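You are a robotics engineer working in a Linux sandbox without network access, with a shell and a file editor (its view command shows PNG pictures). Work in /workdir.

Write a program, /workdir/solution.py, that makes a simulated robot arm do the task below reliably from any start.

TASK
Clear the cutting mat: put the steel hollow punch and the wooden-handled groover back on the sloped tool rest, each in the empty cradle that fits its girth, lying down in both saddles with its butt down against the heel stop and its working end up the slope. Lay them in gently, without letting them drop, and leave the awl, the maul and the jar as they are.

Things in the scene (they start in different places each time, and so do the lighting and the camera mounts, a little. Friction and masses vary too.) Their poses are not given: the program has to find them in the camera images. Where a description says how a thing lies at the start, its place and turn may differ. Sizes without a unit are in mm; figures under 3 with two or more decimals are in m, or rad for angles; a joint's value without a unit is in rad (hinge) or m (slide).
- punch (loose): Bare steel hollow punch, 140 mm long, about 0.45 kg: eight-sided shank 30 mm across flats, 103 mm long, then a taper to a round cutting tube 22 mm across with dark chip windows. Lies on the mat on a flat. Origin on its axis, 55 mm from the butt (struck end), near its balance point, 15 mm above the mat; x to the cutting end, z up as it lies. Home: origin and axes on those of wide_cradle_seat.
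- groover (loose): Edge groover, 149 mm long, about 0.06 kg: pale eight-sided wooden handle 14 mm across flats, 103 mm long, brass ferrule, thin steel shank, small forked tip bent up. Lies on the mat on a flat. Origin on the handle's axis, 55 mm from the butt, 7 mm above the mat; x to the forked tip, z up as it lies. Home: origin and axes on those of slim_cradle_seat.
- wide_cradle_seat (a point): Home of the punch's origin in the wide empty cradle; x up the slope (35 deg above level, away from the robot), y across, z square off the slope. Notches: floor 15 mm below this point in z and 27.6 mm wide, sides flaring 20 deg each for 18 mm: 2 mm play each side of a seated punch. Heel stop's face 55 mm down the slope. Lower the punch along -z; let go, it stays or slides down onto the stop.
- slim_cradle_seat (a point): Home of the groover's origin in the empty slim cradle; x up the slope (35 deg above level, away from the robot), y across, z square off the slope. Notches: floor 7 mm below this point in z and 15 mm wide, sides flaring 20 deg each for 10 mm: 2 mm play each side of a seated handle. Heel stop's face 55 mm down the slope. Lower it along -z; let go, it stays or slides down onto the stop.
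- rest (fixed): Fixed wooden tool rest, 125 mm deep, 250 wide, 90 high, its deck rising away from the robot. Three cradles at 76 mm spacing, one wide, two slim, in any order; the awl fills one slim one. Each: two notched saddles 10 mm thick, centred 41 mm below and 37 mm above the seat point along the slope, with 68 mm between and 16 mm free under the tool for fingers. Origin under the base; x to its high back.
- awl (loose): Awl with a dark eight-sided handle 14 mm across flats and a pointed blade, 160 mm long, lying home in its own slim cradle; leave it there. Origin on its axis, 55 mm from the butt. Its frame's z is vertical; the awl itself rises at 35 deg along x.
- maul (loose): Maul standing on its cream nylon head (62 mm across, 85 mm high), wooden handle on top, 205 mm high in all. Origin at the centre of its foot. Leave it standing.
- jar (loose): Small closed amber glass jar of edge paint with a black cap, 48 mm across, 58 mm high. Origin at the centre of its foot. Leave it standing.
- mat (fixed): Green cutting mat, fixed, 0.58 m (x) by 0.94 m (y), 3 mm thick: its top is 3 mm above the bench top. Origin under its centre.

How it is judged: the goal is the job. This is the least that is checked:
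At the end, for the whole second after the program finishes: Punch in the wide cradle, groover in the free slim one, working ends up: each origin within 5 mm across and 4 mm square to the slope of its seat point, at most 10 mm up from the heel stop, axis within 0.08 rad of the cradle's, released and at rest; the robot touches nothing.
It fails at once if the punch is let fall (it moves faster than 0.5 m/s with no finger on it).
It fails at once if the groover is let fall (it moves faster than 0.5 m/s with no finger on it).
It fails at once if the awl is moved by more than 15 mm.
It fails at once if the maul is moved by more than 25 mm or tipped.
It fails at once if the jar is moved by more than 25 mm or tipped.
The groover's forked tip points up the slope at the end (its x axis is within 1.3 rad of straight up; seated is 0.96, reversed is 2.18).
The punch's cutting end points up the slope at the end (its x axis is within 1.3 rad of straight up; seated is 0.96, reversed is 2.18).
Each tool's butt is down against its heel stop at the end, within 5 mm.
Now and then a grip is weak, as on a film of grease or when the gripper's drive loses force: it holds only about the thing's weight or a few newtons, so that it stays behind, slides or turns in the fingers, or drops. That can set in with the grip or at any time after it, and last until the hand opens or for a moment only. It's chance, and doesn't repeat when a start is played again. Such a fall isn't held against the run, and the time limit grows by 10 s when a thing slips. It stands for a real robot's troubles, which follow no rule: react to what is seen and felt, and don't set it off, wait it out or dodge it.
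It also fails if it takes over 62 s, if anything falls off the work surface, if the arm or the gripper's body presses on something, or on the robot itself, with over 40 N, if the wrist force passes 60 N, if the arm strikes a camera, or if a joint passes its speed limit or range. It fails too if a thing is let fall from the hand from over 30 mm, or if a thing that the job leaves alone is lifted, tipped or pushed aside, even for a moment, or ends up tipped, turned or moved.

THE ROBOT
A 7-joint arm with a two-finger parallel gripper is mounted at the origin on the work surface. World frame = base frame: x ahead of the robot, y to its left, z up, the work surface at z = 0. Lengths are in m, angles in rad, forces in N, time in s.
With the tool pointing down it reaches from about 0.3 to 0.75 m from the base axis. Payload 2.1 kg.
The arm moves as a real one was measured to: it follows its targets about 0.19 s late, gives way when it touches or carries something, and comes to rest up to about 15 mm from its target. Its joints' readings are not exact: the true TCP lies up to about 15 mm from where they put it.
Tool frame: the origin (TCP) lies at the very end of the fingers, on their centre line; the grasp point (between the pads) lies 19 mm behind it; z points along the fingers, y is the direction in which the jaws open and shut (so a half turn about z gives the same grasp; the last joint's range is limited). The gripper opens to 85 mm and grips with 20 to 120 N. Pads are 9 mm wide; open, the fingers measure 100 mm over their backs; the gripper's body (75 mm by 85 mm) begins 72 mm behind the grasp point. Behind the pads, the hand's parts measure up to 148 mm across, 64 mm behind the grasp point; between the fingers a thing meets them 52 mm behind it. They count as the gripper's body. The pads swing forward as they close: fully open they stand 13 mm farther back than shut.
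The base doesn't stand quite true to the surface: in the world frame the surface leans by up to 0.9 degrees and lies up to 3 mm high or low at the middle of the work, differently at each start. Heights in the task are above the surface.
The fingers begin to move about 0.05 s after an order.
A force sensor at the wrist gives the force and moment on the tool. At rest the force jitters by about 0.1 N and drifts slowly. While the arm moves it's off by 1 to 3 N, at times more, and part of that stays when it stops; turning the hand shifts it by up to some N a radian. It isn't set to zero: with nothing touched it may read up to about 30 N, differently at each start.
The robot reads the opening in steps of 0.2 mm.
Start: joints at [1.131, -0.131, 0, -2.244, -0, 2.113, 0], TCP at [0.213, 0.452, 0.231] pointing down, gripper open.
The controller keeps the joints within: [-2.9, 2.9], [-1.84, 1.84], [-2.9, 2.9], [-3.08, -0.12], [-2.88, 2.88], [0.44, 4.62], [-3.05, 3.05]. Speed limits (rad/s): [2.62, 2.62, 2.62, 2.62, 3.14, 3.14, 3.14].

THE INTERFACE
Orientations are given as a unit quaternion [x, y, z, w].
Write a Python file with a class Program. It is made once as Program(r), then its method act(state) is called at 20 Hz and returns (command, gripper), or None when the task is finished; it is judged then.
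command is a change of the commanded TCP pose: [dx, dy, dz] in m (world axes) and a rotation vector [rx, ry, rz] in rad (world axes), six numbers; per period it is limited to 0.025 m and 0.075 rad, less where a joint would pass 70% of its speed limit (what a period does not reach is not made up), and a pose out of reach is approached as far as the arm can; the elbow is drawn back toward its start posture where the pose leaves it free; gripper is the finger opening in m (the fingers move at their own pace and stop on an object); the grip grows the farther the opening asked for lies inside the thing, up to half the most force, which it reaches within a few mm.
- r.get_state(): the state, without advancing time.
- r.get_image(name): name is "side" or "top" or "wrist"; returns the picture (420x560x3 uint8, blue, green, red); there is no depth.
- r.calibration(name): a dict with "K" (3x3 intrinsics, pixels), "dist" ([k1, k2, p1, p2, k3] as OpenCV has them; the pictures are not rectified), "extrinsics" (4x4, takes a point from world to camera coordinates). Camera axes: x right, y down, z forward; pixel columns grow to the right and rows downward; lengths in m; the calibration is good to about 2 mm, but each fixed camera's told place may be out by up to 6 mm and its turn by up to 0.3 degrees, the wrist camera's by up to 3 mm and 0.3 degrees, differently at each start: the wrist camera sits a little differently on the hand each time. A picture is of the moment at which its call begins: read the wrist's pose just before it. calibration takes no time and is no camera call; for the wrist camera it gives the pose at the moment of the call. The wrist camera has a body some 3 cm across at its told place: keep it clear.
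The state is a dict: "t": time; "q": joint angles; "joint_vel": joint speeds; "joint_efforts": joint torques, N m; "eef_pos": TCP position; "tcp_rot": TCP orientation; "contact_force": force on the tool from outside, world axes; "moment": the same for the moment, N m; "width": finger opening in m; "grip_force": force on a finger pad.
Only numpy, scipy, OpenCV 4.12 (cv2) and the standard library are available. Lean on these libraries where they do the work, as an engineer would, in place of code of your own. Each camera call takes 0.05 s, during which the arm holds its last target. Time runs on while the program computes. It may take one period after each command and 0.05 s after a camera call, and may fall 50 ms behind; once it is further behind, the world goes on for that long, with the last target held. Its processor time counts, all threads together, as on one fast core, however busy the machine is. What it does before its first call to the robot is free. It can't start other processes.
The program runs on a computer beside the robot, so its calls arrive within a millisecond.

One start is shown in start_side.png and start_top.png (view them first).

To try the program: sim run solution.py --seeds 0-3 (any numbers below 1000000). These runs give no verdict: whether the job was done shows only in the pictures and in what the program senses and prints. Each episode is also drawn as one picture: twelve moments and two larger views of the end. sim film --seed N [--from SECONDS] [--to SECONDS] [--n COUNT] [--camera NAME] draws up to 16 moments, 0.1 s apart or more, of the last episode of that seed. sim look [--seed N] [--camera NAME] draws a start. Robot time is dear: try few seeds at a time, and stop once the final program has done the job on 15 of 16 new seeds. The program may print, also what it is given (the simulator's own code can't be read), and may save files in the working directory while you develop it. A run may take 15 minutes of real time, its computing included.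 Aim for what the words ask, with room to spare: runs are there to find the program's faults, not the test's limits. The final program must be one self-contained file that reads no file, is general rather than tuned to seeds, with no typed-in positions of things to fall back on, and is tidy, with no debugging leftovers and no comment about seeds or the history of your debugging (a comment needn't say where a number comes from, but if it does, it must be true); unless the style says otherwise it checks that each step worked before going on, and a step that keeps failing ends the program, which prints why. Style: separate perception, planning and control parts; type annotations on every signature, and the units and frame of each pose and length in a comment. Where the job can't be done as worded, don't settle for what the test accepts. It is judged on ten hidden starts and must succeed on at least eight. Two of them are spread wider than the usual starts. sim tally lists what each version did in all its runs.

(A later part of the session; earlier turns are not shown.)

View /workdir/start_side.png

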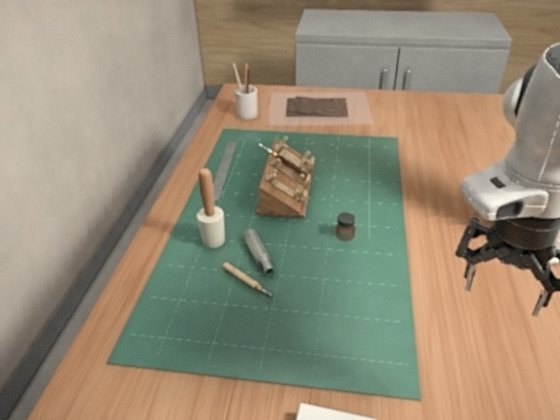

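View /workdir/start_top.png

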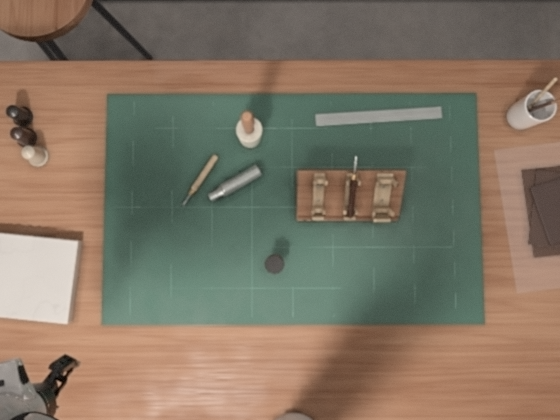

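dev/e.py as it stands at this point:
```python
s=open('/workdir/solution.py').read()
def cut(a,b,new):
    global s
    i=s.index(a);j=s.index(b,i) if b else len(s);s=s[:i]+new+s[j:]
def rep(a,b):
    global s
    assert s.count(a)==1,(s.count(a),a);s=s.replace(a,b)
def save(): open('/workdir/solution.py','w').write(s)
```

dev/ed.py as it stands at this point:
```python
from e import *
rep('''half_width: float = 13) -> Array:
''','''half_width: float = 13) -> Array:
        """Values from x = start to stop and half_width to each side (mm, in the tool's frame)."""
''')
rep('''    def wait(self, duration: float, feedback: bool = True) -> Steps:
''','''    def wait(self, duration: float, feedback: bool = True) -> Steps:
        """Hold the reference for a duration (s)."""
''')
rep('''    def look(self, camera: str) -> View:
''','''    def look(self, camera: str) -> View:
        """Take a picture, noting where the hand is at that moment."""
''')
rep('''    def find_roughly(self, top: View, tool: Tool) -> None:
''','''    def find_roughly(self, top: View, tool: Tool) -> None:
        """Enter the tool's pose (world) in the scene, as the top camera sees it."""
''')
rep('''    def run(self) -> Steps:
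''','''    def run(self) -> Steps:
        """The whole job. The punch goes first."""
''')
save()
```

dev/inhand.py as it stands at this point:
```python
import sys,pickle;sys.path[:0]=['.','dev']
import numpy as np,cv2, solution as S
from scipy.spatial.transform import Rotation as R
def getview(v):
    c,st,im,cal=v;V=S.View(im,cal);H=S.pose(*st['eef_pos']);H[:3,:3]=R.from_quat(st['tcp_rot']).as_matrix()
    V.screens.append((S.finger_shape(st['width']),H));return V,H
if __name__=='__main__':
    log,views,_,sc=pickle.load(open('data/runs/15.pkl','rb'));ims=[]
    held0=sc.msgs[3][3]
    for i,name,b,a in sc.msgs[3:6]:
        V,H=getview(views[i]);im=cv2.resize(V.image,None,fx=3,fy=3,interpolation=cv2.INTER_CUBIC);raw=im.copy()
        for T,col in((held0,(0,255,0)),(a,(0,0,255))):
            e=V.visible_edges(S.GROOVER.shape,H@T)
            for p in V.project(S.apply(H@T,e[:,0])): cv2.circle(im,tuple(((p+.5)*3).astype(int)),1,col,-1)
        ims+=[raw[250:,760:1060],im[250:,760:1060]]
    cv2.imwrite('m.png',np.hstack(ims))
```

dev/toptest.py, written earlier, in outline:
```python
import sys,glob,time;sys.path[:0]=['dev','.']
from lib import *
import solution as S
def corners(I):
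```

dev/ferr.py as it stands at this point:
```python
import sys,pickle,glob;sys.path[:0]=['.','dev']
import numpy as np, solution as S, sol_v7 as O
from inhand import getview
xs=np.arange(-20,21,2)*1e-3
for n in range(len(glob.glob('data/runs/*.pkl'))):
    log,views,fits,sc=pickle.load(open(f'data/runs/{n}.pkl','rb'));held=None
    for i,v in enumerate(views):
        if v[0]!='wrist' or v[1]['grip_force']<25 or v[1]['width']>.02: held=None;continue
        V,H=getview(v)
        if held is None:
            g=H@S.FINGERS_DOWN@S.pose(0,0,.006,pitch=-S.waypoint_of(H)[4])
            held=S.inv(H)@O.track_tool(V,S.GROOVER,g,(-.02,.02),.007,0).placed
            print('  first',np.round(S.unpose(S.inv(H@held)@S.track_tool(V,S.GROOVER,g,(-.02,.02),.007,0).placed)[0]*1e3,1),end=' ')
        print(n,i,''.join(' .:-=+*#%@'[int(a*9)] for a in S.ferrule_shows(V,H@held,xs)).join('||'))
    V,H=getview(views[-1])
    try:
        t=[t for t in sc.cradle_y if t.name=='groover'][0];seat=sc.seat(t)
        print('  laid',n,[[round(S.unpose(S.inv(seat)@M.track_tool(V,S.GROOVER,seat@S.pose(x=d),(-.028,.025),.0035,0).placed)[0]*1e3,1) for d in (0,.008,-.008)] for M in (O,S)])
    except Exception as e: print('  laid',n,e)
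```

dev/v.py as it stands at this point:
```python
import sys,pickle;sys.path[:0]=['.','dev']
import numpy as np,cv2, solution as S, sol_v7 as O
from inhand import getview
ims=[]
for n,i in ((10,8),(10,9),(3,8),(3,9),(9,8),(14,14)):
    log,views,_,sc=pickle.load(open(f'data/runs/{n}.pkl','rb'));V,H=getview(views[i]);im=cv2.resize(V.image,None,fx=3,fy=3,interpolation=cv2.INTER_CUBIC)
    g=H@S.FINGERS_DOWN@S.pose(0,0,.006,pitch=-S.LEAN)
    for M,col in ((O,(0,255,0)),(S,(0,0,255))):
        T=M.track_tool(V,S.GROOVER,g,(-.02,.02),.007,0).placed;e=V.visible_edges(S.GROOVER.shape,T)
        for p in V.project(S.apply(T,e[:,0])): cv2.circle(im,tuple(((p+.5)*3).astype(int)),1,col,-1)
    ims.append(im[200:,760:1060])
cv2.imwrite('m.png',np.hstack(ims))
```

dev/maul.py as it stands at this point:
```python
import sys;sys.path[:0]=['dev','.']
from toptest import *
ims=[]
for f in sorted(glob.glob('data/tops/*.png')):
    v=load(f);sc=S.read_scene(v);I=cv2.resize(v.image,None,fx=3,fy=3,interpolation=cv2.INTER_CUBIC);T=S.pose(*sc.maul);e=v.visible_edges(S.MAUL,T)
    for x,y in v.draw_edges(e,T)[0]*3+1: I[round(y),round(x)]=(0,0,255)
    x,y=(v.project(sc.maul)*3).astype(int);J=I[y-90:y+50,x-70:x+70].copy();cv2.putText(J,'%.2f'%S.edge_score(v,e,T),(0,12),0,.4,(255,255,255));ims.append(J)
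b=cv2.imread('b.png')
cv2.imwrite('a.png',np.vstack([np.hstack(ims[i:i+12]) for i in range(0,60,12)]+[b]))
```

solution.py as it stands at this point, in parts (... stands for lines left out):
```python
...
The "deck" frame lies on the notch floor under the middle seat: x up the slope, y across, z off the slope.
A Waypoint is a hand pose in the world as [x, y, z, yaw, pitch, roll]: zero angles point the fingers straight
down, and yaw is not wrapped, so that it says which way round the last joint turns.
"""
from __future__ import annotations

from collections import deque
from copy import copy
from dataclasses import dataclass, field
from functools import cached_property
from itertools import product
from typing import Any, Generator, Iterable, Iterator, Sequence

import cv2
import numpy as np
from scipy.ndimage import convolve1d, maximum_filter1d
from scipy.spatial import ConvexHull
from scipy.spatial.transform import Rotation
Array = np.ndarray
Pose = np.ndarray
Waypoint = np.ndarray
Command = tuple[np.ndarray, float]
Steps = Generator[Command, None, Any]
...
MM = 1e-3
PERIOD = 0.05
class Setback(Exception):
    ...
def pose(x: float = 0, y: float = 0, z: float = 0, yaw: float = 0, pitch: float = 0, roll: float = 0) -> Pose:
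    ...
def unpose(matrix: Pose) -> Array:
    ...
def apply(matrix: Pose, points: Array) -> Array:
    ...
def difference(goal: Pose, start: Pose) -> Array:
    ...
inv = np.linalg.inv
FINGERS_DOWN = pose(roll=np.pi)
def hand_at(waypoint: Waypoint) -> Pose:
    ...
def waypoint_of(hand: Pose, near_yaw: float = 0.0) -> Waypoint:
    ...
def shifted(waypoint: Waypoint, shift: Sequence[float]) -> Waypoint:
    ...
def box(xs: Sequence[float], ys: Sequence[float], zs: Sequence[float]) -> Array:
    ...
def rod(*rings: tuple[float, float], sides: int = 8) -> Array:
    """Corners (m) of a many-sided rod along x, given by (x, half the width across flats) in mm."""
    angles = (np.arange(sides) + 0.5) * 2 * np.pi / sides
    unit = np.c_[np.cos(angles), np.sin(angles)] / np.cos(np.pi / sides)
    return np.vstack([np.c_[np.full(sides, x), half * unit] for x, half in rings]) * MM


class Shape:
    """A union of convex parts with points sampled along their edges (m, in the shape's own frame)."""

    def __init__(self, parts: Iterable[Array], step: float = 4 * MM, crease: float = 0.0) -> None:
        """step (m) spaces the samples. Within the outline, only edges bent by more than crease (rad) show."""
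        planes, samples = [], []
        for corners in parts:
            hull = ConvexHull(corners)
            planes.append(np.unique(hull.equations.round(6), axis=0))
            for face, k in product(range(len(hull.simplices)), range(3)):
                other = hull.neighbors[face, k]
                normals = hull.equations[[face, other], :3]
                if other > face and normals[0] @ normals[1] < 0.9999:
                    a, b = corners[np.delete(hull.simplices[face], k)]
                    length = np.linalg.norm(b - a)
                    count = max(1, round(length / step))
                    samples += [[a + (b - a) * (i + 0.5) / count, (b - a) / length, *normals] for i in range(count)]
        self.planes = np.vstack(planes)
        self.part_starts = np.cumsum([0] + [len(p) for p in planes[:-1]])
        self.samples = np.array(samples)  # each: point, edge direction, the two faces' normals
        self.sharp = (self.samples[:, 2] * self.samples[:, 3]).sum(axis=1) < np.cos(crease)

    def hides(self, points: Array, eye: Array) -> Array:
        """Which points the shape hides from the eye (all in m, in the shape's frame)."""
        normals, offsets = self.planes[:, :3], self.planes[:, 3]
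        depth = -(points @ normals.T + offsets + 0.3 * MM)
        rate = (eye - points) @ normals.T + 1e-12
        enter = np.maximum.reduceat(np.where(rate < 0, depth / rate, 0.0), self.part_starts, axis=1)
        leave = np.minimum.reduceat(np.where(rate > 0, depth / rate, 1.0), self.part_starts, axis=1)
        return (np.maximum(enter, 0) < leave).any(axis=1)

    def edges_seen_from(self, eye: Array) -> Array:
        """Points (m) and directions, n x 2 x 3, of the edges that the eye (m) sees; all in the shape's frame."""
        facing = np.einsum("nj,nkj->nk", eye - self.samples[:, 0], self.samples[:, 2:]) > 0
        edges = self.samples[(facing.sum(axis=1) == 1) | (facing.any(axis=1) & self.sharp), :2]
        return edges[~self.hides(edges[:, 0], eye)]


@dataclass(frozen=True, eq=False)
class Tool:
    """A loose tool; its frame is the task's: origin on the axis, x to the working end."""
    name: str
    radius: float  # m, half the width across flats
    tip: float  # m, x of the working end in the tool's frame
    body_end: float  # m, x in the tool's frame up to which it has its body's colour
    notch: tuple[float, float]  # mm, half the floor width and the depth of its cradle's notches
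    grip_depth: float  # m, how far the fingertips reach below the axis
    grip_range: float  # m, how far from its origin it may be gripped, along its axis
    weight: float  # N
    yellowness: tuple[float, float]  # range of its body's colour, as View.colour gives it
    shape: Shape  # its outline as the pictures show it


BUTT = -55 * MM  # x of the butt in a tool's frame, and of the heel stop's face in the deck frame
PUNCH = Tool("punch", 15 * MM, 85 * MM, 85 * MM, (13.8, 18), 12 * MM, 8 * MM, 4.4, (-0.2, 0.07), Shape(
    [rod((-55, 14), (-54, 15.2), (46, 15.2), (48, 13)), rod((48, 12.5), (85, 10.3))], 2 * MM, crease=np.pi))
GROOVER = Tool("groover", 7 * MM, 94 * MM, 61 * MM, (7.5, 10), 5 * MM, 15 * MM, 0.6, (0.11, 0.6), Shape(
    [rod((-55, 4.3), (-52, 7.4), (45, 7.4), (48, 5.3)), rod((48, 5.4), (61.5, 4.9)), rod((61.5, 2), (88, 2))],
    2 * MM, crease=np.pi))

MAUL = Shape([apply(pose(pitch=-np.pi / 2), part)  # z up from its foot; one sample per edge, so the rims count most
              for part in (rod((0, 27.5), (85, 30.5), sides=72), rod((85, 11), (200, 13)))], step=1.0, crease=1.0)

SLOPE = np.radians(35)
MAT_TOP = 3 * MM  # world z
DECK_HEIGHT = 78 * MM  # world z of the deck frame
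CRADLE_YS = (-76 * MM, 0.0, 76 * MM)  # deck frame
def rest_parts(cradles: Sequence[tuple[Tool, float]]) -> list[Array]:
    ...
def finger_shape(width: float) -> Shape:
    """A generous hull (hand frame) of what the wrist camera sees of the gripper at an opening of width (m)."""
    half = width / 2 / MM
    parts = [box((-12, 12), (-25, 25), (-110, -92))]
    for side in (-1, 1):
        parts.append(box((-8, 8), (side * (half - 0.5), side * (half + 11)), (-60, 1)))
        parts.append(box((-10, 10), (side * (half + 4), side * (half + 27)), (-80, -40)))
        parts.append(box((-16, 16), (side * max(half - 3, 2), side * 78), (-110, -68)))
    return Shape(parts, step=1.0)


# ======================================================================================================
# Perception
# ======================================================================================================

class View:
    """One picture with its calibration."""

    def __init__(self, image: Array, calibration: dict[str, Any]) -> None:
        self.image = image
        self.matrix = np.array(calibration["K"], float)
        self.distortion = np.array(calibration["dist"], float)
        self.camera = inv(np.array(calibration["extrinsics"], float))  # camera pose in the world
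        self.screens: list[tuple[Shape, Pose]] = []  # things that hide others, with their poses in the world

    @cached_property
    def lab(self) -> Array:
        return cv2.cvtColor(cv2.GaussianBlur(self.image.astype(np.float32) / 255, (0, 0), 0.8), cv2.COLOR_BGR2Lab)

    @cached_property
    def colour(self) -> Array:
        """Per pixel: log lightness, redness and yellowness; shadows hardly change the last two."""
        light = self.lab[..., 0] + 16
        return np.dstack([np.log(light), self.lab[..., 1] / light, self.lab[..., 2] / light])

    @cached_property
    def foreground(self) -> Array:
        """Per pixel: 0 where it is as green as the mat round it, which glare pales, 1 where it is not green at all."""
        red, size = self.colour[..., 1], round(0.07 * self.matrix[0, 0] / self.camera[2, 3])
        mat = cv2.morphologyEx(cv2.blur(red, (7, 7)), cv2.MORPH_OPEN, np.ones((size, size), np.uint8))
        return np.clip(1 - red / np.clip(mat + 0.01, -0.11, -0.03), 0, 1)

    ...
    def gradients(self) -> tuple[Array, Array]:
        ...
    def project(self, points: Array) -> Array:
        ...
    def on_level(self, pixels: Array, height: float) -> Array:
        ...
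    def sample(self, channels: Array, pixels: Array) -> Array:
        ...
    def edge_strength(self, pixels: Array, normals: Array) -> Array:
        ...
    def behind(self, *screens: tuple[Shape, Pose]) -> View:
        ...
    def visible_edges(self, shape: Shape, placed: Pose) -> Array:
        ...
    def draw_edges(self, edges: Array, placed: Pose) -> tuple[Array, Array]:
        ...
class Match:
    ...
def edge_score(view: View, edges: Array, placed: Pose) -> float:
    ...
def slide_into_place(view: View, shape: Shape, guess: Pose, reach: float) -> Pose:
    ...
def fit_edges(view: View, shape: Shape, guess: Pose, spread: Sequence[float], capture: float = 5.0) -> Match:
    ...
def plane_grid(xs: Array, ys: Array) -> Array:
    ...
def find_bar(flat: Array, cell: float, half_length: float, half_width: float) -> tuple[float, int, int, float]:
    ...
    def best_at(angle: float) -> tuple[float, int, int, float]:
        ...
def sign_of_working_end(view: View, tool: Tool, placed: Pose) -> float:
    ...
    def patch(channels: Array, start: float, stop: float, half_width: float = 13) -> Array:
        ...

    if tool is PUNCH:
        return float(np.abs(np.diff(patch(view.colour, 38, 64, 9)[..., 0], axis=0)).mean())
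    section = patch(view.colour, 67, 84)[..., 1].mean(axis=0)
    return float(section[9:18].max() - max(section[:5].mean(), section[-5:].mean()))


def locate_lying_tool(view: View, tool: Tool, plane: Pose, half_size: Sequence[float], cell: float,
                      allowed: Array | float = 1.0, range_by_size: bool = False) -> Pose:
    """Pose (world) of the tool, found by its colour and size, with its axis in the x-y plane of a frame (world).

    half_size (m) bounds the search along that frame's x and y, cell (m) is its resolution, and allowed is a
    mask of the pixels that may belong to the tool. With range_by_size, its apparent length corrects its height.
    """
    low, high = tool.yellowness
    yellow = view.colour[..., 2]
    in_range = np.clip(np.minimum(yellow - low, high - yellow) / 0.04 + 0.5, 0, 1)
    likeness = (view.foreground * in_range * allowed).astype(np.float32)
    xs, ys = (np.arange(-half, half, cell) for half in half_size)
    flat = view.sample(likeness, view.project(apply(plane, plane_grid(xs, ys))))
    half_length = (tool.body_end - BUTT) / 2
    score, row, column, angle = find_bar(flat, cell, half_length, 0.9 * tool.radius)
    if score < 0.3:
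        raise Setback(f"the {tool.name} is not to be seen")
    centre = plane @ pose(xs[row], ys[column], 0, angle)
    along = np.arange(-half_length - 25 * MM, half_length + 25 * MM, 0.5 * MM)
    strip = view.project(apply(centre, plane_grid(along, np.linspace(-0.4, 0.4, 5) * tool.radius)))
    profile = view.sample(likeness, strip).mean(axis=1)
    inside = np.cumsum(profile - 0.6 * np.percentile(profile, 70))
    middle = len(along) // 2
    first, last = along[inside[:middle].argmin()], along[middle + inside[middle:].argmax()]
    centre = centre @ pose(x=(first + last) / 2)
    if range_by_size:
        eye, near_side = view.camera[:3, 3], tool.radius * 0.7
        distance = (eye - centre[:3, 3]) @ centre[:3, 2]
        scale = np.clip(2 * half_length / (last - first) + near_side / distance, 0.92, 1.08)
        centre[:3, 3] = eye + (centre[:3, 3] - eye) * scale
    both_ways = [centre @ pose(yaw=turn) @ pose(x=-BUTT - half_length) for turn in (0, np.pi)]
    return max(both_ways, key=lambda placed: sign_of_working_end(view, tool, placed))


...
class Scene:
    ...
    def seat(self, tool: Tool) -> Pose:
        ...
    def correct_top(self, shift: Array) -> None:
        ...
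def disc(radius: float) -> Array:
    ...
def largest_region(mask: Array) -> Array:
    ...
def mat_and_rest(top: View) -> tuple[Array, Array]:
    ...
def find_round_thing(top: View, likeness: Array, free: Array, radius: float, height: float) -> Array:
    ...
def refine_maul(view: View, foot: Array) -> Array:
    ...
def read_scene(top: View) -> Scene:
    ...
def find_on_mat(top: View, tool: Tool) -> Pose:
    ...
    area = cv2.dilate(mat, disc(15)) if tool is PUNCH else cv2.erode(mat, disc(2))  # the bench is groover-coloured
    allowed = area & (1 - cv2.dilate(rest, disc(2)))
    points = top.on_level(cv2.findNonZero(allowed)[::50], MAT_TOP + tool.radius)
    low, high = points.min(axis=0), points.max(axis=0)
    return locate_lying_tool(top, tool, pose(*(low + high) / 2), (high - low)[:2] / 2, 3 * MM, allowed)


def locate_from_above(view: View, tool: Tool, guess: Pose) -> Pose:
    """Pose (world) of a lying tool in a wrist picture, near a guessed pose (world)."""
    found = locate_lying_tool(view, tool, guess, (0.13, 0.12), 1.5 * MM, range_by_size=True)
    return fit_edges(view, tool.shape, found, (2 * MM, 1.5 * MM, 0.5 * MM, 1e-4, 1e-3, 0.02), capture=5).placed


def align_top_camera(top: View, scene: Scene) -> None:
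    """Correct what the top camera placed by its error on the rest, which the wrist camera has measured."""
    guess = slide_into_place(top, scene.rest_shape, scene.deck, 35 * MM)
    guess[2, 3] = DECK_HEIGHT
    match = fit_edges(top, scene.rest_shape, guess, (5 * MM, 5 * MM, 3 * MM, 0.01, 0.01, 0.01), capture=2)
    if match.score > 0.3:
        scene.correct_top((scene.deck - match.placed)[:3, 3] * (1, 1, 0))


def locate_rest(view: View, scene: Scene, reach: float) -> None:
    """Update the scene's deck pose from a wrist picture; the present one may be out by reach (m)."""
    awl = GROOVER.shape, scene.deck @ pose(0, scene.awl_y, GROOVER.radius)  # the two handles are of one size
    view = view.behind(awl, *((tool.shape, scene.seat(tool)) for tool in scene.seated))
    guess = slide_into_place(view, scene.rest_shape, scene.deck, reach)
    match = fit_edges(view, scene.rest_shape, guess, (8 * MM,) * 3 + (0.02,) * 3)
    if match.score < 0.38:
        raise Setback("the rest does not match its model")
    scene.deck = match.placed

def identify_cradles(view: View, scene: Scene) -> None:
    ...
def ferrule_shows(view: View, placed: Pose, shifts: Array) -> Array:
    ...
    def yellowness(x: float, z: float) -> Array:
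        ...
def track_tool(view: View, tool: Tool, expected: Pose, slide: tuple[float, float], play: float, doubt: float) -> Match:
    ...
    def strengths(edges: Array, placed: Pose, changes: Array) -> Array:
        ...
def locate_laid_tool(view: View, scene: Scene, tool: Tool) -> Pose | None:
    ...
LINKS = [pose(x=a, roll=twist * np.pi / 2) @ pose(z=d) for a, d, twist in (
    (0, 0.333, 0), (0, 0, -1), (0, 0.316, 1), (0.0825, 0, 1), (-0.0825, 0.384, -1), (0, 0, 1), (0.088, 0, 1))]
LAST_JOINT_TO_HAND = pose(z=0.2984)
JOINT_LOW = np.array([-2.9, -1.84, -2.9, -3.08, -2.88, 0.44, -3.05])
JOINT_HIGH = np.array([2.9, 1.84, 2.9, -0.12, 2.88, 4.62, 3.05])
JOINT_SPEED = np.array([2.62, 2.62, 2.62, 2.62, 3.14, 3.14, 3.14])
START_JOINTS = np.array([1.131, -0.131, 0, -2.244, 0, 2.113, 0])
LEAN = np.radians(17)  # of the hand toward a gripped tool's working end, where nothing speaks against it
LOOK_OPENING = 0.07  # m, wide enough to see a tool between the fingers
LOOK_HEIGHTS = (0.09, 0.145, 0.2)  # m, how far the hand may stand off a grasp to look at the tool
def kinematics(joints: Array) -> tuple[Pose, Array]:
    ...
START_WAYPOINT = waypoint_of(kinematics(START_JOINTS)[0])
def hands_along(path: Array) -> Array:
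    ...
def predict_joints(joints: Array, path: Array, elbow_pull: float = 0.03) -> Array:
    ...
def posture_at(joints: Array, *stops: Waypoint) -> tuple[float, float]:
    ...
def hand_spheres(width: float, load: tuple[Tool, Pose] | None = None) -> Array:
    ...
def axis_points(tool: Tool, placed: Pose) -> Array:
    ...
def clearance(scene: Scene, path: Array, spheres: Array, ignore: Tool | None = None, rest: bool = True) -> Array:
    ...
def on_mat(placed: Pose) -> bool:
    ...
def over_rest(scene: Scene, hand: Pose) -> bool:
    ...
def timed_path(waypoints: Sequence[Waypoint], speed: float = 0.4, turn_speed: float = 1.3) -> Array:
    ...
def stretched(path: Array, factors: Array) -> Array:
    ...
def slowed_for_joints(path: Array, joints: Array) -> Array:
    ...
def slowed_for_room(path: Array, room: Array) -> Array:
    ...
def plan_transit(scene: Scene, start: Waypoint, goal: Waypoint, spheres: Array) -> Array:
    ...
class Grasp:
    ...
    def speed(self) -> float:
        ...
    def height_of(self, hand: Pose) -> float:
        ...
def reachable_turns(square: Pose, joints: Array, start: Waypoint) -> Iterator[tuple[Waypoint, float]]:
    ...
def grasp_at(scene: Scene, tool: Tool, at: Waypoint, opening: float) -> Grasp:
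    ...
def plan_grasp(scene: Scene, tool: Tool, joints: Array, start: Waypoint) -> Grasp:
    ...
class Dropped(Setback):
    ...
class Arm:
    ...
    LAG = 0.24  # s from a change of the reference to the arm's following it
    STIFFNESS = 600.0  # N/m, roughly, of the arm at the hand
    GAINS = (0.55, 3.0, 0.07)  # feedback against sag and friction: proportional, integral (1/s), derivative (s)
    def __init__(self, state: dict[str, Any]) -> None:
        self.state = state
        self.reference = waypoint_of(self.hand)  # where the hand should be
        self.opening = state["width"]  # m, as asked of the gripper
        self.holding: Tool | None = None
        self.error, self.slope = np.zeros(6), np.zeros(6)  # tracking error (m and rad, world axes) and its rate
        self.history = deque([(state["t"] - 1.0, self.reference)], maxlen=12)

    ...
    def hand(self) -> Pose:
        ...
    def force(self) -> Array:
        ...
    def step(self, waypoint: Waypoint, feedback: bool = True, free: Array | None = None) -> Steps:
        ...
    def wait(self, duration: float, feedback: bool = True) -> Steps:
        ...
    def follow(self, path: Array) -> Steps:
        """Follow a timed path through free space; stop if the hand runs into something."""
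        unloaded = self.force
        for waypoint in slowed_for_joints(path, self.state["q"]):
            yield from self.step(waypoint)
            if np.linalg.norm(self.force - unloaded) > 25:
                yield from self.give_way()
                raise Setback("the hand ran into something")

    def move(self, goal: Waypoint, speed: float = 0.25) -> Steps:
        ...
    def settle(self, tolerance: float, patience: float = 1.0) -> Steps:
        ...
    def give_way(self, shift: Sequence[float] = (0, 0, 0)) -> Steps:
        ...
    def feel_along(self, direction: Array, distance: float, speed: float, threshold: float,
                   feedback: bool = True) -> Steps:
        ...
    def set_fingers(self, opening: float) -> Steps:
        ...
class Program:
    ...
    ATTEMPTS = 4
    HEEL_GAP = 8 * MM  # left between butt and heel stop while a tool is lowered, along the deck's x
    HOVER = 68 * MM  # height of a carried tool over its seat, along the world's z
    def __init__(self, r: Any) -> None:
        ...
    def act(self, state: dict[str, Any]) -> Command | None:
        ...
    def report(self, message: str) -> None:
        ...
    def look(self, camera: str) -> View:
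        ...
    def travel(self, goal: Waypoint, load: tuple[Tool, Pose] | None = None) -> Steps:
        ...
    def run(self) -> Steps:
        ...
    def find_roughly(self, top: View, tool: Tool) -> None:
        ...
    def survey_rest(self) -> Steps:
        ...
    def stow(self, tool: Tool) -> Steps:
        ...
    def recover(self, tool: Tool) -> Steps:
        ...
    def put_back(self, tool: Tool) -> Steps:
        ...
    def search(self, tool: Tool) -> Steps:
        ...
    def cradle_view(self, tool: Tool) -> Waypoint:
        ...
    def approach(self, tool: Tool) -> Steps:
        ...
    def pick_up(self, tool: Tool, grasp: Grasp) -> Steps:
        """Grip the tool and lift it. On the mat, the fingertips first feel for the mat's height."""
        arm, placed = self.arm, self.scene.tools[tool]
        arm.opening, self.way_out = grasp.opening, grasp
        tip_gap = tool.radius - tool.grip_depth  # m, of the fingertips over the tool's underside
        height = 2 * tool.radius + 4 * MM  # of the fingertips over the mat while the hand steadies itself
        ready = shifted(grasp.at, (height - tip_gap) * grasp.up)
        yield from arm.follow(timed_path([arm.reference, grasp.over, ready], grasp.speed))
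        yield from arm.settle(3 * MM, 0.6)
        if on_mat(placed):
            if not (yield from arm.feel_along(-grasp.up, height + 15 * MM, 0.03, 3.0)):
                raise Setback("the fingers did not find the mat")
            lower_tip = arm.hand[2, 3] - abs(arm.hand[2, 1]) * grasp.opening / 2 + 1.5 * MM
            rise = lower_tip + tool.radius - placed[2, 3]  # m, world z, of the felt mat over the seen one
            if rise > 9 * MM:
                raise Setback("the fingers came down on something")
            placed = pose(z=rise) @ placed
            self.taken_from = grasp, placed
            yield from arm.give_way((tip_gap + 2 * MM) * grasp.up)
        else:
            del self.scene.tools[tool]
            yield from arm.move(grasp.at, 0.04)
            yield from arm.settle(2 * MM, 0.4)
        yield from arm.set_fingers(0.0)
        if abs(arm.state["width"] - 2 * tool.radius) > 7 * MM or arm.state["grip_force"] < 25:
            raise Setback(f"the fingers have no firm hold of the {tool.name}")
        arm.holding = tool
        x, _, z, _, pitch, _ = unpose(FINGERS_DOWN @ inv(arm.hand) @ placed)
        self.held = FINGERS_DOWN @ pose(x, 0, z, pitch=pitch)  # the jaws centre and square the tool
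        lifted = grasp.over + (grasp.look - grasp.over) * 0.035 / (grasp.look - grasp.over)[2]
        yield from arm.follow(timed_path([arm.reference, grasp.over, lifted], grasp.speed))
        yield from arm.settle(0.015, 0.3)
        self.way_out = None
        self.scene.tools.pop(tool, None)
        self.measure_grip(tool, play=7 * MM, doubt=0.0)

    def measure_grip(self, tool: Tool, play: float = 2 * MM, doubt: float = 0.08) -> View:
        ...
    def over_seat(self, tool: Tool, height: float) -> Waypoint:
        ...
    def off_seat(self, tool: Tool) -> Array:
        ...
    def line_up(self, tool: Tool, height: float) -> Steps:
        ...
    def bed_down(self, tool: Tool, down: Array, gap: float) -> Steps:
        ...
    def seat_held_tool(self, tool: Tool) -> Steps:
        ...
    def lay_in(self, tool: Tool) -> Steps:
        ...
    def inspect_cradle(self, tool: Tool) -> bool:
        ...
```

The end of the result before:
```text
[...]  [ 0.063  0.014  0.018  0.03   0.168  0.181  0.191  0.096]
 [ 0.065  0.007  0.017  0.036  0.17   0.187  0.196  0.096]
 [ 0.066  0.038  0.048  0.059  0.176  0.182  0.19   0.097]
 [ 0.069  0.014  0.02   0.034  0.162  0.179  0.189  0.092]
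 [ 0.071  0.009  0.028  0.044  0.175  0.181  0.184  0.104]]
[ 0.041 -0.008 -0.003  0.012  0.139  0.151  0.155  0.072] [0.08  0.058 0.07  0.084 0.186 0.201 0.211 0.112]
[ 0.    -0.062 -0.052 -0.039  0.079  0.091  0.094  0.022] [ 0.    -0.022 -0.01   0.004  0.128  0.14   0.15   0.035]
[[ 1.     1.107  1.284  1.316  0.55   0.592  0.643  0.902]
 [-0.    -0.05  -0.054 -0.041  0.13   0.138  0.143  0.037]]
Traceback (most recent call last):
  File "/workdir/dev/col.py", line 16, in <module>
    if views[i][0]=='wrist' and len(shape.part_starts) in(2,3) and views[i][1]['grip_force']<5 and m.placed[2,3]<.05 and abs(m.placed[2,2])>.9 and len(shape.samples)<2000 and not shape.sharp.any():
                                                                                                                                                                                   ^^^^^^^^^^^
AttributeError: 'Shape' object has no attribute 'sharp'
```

```bash
cd /workdir && cp solution.py dev/sol_v8.py && cat > dev/ed.py <<'EOF'
from e import *
rep("    yellowness: tuple[float, float]  # range of its body's colour, as View.colour gives it\n","    yellowness: tuple[float, float]  # range of its body's colour, as View.yellowness gives it\n")
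rep("4.4, (-0.2, 0.07), Shape(","4.4, (-0.3, 0.015), Shape(")
rep("0.6, (0.11, 0.6), Shape(","0.6, (0.055, 0.6), Shape(")
rep('''    @cached_property
    def gradients(''','''    @cached_property
    def yellowness(self) -> Array:
        """Per pixel: how much yellower than the mat it is, which the light's colour hardly changes."""
        red, yellow = self.colour[::4, ::4, 1], self.colour[::4, ::4, 2]
        return self.colour[..., 2] - np.median(yellow[red <= np.percentile(red, 20)])

    @cached_property
    def gradients(''')
rep('''allowed: Array | float = 1.0, range_by_size: bool = False) -> Pose:''','''allowed: Array | float = 1.0, leeway: float = 0.0, range_by_size: bool = False) -> Pose:''')
rep('''    mask of the pixels that may belong to the tool. With range_by_size, its apparent length corrects its height.
''','''    mask of the pixels that may belong to the tool. leeway widens the range of its colour. With range_by_size, its
    apparent length corrects its height.
''')
rep('''    yellow = view.colour[..., 2]
    in_range = np.clip(np.minimum(yellow - low, high - yellow) / 0.04 + 0.5, 0, 1)
''','''    in_range = np.clip((np.minimum(view.yellowness - low, high - view.yellowness) + leeway) / 0.04 + 0.5, 0, 1)
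''')
cut('def locate_from_above(','def align_top_camera','''def locate_from_above(view: View, tool: Tool, guess: Pose) -> Pose:
    """Pose (world) of a lying tool in a wrist picture, near a guessed pose (world).

    Steel mirrors the colours round it, so the tool is sought by its outline alone, by its colour, and by its
    colour with some leeway; the pose whose edges fit best is taken.
    """
    outline = slide_into_place(view, tool.shape, guess, 30 * MM)
    matches = [fit_edges(view, tool.shape, outline, (8 * MM, 4 * MM, 10 * MM, 1e-4, 1e-3, 0.05), capture=10)]
    for leeway in (0.0, 0.06):
        with suppress(Setback):
            found = locate_lying_tool(view, tool, guess, (0.13, 0.12), 1.5 * MM, leeway=leeway, range_by_size=True)
            matches.append(fit_edges(view, tool.shape, found, (2 * MM, 1.5 * MM, 0.5 * MM, 1e-4, 1e-3, 0.02)))
    view.matches = matches
    best = max(matches, key=lambda match: match.score)
    if best.score < 0.4:
        raise Setback(f"the {tool.name} does not match its model")
    return best.placed


''')
rep("from copy import copy\n","from contextlib import suppress\nfrom copy import copy\n")
save()
EOF
python3 dev/ed.py
cat > dev/wristtest.py <<'EOF'
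import sys,pickle,glob,time;sys.path[:0]=['dev','.']
import numpy as np,cv2, solution as S
from inhand import getview
np.set_printoptions(precision=1,suppress=True,linewidth=200)
rng=np.random.default_rng(0);cases=[]
for n in range(len(glob.glob('data/runs/*.pkl'))):
    log,views,fits,sc=pickle.load(open(f'data/runs/{n}.pkl','rb'));seen=set()
    for i,shape,guess,m,_ in fits:
        if i not in seen and views[i][0]=='wrist' and len(shape.part_starts) in(2,3) and views[i][1]['grip_force']<5 and -.03<m.placed[2,3]<.05 and abs(m.placed[2,2])>.9 and np.abs(shape.samples[:,0,2]).max()<.03:
            seen.add(i);cases.append((n,i,views[i],S.PUNCH if len(shape.part_starts)==2 else S.GROOVER,m.placed))
def solve(v,tool,g):
    try: return S.locate_from_above(v,tool,g)
    except S.Setback as e: return None
def err(T,ref): u=S.unpose(S.inv(ref)@T);return np.r_[u[:3]*1e3,np.degrees(u[3])]
if __name__=='__main__':
  for n,i,vw,tool,T in cases:
    u=S.unpose(T);g=S.pose(*u[:2],.003+tool.radius,u[3]);ref=solve(getview(vw)[0],tool,g)
    if ref is None: print(n,i,'FAIL');continue
    u=S.unpose(ref);g=S.pose(*u[:2]+rng.normal(0,.008,2),.003+tool.radius,u[3]+rng.normal(0,.03));v=getview(vw)[0];t=time.process_time();solve(v,tool,g);t=time.process_time()-t
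    print(n,i,tool.name[0],'z %3.0f cpu %.2f'%((u[2]-tool.radius-.003)*1e3,t),*['%.2f %s'%(m.score,err(m.placed,ref)) for m in v.matches])
EOF
python3 dev/wristtest.py
```

```text
0 2 p z   5 cpu 0.20 0.56 [ 0.  -0.   0.1  0. ] 0.56 [ -0.6  -0.8 -17.4  -0.5] 0.38 [ 3.3  2.9 -8.6 -3.9]
1 2 p z   6 cpu 0.21 0.60 [-0. -0.  0.  0.] 0.60 [-0.   0.1  0.2 -0. ] 0.60 [-0.   0.1  0.2 -0. ]
1 8 g z  10 cpu 0.19 0.80 [-0.1  0.  -3.3 -0. ] 0.81 [ 0.   0.  -0.9 -0. ] 0.81 [ 0.  0. -0. -0.]
2 2 p z   9 cpu 0.20 0.61 [-0.4  0.1 -1.8  0. ] 0.61 [-0. -0.  0. -0.] 0.61 [-0. -0.  0. -0.]
3 2 p z   3 cpu 0.21 0.48 [-0.  -0.1 -0.2  0.1] 0.47 [ 0.1 -0.2  0.8  0.1] 0.47 [ 0.1 -0.2  0.8  0.1]
3 7 g z   2 cpu 0.19 0.76 [-0.  0. -0. -0.] 0.75 [ 1.  -0.4  6.7 -0. ] 0.75 [ 1.4 -0.5  7.8 -0.1]
4 2 p z   3 cpu 0.20 0.54 [-0. -0. -0.  0.] 0.54 [ 0.1 -0.  -1.4 -0.1] 0.54 [ 0.1 -0.  -1.4 -0.1]
4 7 g z   3 cpu 0.18 0.75 [ 0.  0. -0.  0.] 0.75 [ 1.2 -0.5  7.1 -0.1] 0.73 [ 1.6 -0.6  8.2 -0. ]
5 2 p z   1 cpu 0.21 0.60 [-0. -0.  0. -0.] 0.47 [ 0.3  3.2 -1.4 -3.1] 0.59 [ 0.2  0.  -1.5  0.1]
5 8 g z   7 cpu 0.18 0.81 [-0.2  0.  -1.9 -0. ] 0.82 [ 0. -0.  0. -0.] 0.82 [ 0. -0.  1. -0.]
6 2 p z   7 cpu 0.21 0.61 [ 0.  0.  0. -0.] 0.61 [ 0.2 -0.   1.1  0. ] 0.61 [ 0.3 -0.1  1.7 -0.1]
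6 8 g z   7 cpu 0.19 0.77 [-0.8  0.4 -6.4  0.1] 0.79 [ 0. -0. -0.  0.] 0.77 [ 0.3 -0.1  2.  -0. ]
7 2 p z   2 cpu 0.21 0.59 [-0.  0. -0.  0.] 0.59 [-0.   0.  -0.1 -0. ] 0.59 [-0.   0.  -0.1 -0. ]
7 7 g z   6 cpu 0.18 0.77 [-0.5  0.3 -7.2  0. ] 0.79 [ 0.1  0.1 -1.   0. ] 0.77 [ 0.1 -0.1  1.   0. ]
8 2 p z   4 cpu 0.20 0.54 [ 0.   0.1 -0.8  0.4] 0.56 [ 0.1 -0.3  1.   0.1] 0.56 [ 0.1 -0.3  1.   0.1]
8 3 p z   4 cpu 0.21 0.52 [-0.1 -0.2  0.1  0.3] 0.54 [-0.  -0.3  1.3 -0.1] 0.54 [-0.  -0.3  1.3 -0.1]
8 4 p z   4 cpu 0.21 0.50 [ 0.  0. -0.  0.] 0.49 [-0.  -0.2  0.9  0. ] 0.49 [-0.  -0.2  0.9  0. ]
8 9 g z   8 cpu 0.19 0.78 [-0.2 -0.2 -4.1 -0. ] 0.79 [-0.  0.  1.  0.] 0.77 [0.1 0.1 2.1 0. ]
9 2 p z   7 cpu 0.19 0.59 [0. 0. 0. 0.] 0.59 [ 0.1 -0.  -0.2 -0.1] 0.59 [ 0.1 -0.  -0.2 -0.1]
9 7 g z   8 cpu 0.18 0.80 [-0.   0.1 -2.2 -0. ] 0.81 [-0.  0. -0. -0.] 0.81 [ 0.1 -0.1  1.   0. ]
10 2 p z  -0 cpu 0.20 0.46 [-0.1 -2.   0.8  1.4] 0.51 [ 0.  0. -0. -0.] 0.51 [ 0.  0. -0. -0.]
10 7 g z  -0 cpu 0.18 0.75 [ 0.1 -0.1 -0.4  0. ] 0.74 [-1.9  1.9  5.8 -0. ] 0.73 [-2.6  2.6  7.6 -0. ]
11 2 p z   6 cpu 0.19 0.59 [-0.   0.  -0.2 -0. ] 0.39 [-0.1  3.3  0.2 -1.2] 0.39 [-0.1  3.3  0.2 -1.2]
11 7 g z   8 cpu 0.18 0.79 [-0.1  0.1 -3.5  0. ] 0.80 [ 0.  0. -1.  0.] 0.80 [ 0.  0.  0. -0.]
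12 2 p z   5 cpu 0.20 0.62 [ 0. -0.  0.  0.] 0.62 [-0.  -0.   0.1 -0.1] 0.62 [-0.  -0.   0.1 -0.1]
12 8 g z   8 cpu 0.18 0.78 [-1.5  0.2 -3.8 -0. ] 0.79 [ 0. -0.  0.  0.] 0.78 [ 0.7 -0.1  2.1 -0. ]
13 2 p z   5 cpu 0.19 0.54 [ 0. -0.  0.  0.] 0.55 [-0.   0.3  0.7 -0.2] 0.55 [-0.   0.3  0.7 -0.2]
13 3 p z   5 cpu 0.20 0.54 [ 0.  0. -0. -0.] 0.54 [-0.1  0.   0.5 -0. ] 0.54 [-0.1  0.   0.5 -0. ]
13 9 g z   6 cpu 0.19 0.77 [-0.9  0.2 -5.8 -0.1] 0.78 [-0.  0.  0. -0.] 0.76 [-0.  -0.1  2.1  0. ]
13 11 g z   7 cpu 0.19 0.77 [-0.8  0.3 -6.5 -0.1] 0.77 [ 0.  0. -0. -0.] 0.76 [ 0.1 -0.1  1.   0. ]
14 2 p z   8 cpu 0.21 0.63 [-0. -0. -0. -0.] 0.62 [-0.   0.   1.4  0.1] 0.62 [-0.   0.1  1.4 -0. ]
14 3 p z   8 cpu 0.21 0.60 [0. 0. 0. 0.] 0.60 [0.1 0.  1.  0. ] 0.60 [0.1 0.  1.  0. ]
14 13 g z  11 cpu 0.19 0.77 [-0.5  0.4 -5.8  0.1] 0.78 [ 0.  0.  0. -0.] 0.78 [-0.1 -0.   1.  -0. ]
15 2 p z   3 cpu 0.21 0.52 [ 0.  -0.   0.5 -0. ] 0.52 [-0.  0. -0.  0.] 0.52 [-0.  0. -0.  0.]
15 3 p z   4 cpu 0.20 0.49 [ 0.  -0.1  0.1  0. ] 0.49 [-0.1 -0.1 -1.  -0.1] 0.49 [-0.1 -0.1 -1.  -0.1]
15 8 g z   7 cpu 0.19 0.76 [-0.1  0.1 -4.2 -0.1] 0.77 [ 0.4 -0.   1.1 -0. ] 0.76 [ 0.6 -0.2  2.3 -0. ]
16 2 p z  -0 cpu 0.20 0.44 [-0.1  4.4  0.9 -1.6] 0.45 [ 0.   0.3 -0.1  0.6] 0.45 [ 0.   0.2 -0.   0.3]
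16 3 p z   1 cpu 0.20 0.43 [ 0.   0.2  1.  -0.1] 0.44 [-0.1  0.9 -0.   1.6] 0.43 [-0. -0.  0.  0.]
```

```bash
cd /workdir && cat > dev/ed.py <<'EOF'
from e import *
rep('''def locate_lying_tool(''','''def right_way_round(view: View, tool: Tool, placed: Pose) -> Pose:
    """A tool's pose (world), turned end for end if that agrees better with the picture."""
    turned = placed @ pose(x=BUTT + tool.body_end, yaw=np.pi)
    return max(placed, turned, key=lambda option: sign_of_working_end(view, tool, option))


def locate_lying_tool(''')
rep('''    both_ways = [centre @ pose(yaw=turn) @ pose(x=-BUTT - half_length) for turn in (0, np.pi)]
    return max(both_ways, key=lambda placed: sign_of_working_end(view, tool, placed))
''','''    return right_way_round(view, tool, centre @ pose(x=-BUTT - half_length))
''')
cut("    Steel mirrors the colours round it","def align_top_camera",'''    Steel mirrors the colours round it, so the tool is sought by its outline alone, by its colour, and by its
    colour with some leeway. The pose whose edges fit best is taken; colour wins a near tie, as it tells the
    height better.
    """
    outline = right_way_round(view, tool, slide_into_place(view, tool.shape, guess, 30 * MM))
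    matches = [fit_edges(view, tool.shape, outline, (8 * MM, 4 * MM, 10 * MM, 1e-4, 1e-3, 0.05), capture=10)]
    matches[0].score -= 0.03
    for leeway in (0.0, 0.06):
        with suppress(Setback):
            found = locate_lying_tool(view, tool, guess, (0.13, 0.12), 1.5 * MM, leeway=leeway, range_by_size=True)
            matches.append(fit_edges(view, tool.shape, found, (2 * MM, 1.5 * MM, 0.5 * MM, 1e-4, 1e-3, 0.02)))
    view.matches = matches
    best = max(matches, key=lambda match: match.score)
    if best.score < 0.35:
        raise Setback(f"the {tool.name} does not match its model")
    return best.placed


''')
rep("if rise > 9 * MM:","if rise > 1.3 * tool.radius:")
rep('''        self.holding: Tool | None = None
''','''        self.holding: Tool | None = None
        self.idle_force = self.force  # N, world axes: roughly what the sensor reads with nothing touched
''')
rep('''        unloaded = self.force
        for waypoint in slowed_for_joints(path, self.state["q"]):
            yield from self.step(waypoint)
            if np.linalg.norm(self.force - unloaded) > 25:
''','''        before = self.force
        for waypoint in slowed_for_joints(path, self.state["q"]):
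            yield from self.step(waypoint)
            if min(np.linalg.norm(self.force - before), np.linalg.norm(self.force - self.idle_force)) > 18:
''')
save()
EOF
python3 dev/ed.py
python3 - <<'EOF'
import sys,pickle,glob;sys.path[:0]=['dev','.']
import numpy as np
for n in range(1,17):
    log=pickle.load(open(f'data/runs/{n}.pkl','rb'))[0]
    F=np.array([l[0]['contact_force'] for l in log]);m=np.array([l[0]['eef_pos'] for l in log]);v=np.linalg.norm(np.gradient(m,axis=0),axis=1)/.05
    d=np.linalg.norm(F-F[0],axis=1);print(n,'max while moving fast %.1f'%d[v>.08].max(),'any %.1f'%d.max())
EOF
cat > dev/casttest.py <<'EOF'
import sys;sys.path[:0]=['dev','.']
from wristtest import *
import toptest as TT, sol_v8 as O
def cast(I,k,g=1): return np.clip(I*np.array([1-k,1,1+k])*g,0,255).astype(np.uint8)
for k in (0,-.05,.05):
    bad=0;worst=np.zeros(4);low=1
    for n,i,vw,tool,T in cases[1:]:
        u=S.unpose(T);ref=solve(getview(vw)[0],tool,S.pose(*u[:2],.003+tool.radius,u[3]));u=S.unpose(ref)
        for flip in (0,1):
            g=S.pose(*u[:2]+rng.normal(0,.008,2),.003+tool.radius,u[3]+rng.normal(0,.03))
            if flip: g=g@S.pose(x=S.BUTT+tool.body_end,yaw=np.pi)
            v=getview((vw[0],vw[1],cast(vw[2],k),vw[3]))[0];r=solve(v,tool,g)
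            if r is None: print('  fail',n,i,flip);continue
            e=abs(err(r,ref));low=min(low,max(m.score for m in v.matches))
            if (e>(3,3,8,3)).any(): print('  ',k,n,i,flip,tool.name,e,[round(m.score,2) for m in v.matches])
            worst=np.maximum(worst,e)
        if n==16 and k==0: print('302 yaw',u[3])
    print('wrist',k,worst,round(low,2))
for k in (0,-.04,.04):
  for M in (O,S):
    bad=[]
    for f in sorted(glob.glob('data/tops/*.png')):
        v0=TT.load(f);cal=dict(K=v0.matrix,dist=v0.distortion,extrinsics=S.inv(v0.camera));v=M.View(cast(v0.image,k),cal);vo=O.View(v0.image,cal)
        for name in ('PUNCH','GROOVER'):
            try: e=abs(err(M.find_on_mat(v,getattr(M,name)),O.find_on_mat(vo,getattr(O,name))))
            except M.Setback: e=np.full(4,999)
            if (e>(8,5,5,5)).any(): bad.append((f[-7:-4],name[0],e.round().astype(int).tolist()))
    print('top',k,M.__name__,len(bad),bad[:6])
EOF
python3 dev/casttest.py
```

```text
1 max while moving fast 8.2 any 13.9
2 max while moving fast 4.8 any 4.8
3 max while moving fast 6.0 any 17.5
4 max while moving fast 6.1 any 13.9
5 max while moving fast 8.2 any 37.3
6 max while moving fast 7.8 any 18.3
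7 max while moving fast 5.6 any 19.4
8 max while moving fast 8.3 any 22.2
9 max while moving fast 6.0 any 16.5
10 max while moving fast 6.9 any 16.3
11 max while moving fast 8.3 any 16.2
12 max while moving fast 5.4 any 13.6
13 max while moving fast 6.0 any 16.0
14 max while moving fast 8.6 any 17.6
15 max while moving fast 8.8 any 14.5
16 max while moving fast 4.1 any 4.1
   0 16 2 0 punch [0.0567 4.4021 0.0353 1.2781] [0.41, 0.43, 0.44]
302 yaw 0.2870935878704977
302 yaw 0.24356442420153906
wrist 0 [0.6698 4.4021 2.2158 1.5867] 0.43
   -0.05 10 7 1 groover [ 3.2903  4.4415 13.7932  0.0113] [0.62, 0.7, 0.7]
   -0.05 14 13 1 groover [ 5.6319  2.0178 32.2517  0.0831] [0.47, 0.69, 0.69]
   -0.05 16 3 0 punch [0.1104 2.0445 0.7235 3.4402] [0.4, 0.43, 0.44]
   -0.05 16 3 1 punch [0.0793 1.9504 0.7418 3.5925] [0.37, 0.26, 0.44]
wrist -0.05 [ 5.6319  4.4415 32.2517  3.5925] 0.43
wrist 0.05 [0.4246 1.8068 2.0257 2.3622] 0.44
top 0 sol_v8 0 []
top 0 solution 0 []
top -0.04 sol_v8 0 []
top -0.04 solution 0 []
top 0.04 sol_v8 39 [('100', 'P', [999, 999, 999, 999]), ('100', 'G', [6, 0, 0, 5]), ('101', 'P', [999, 999, 999, 999]), ('102', 'P', [999, 999, 999, 999]), ('102', 'G', [3, 2, 0, 176]), ('103', 'P', [999, 999, 999, 999])]
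top 0.04 solution 0 []
```

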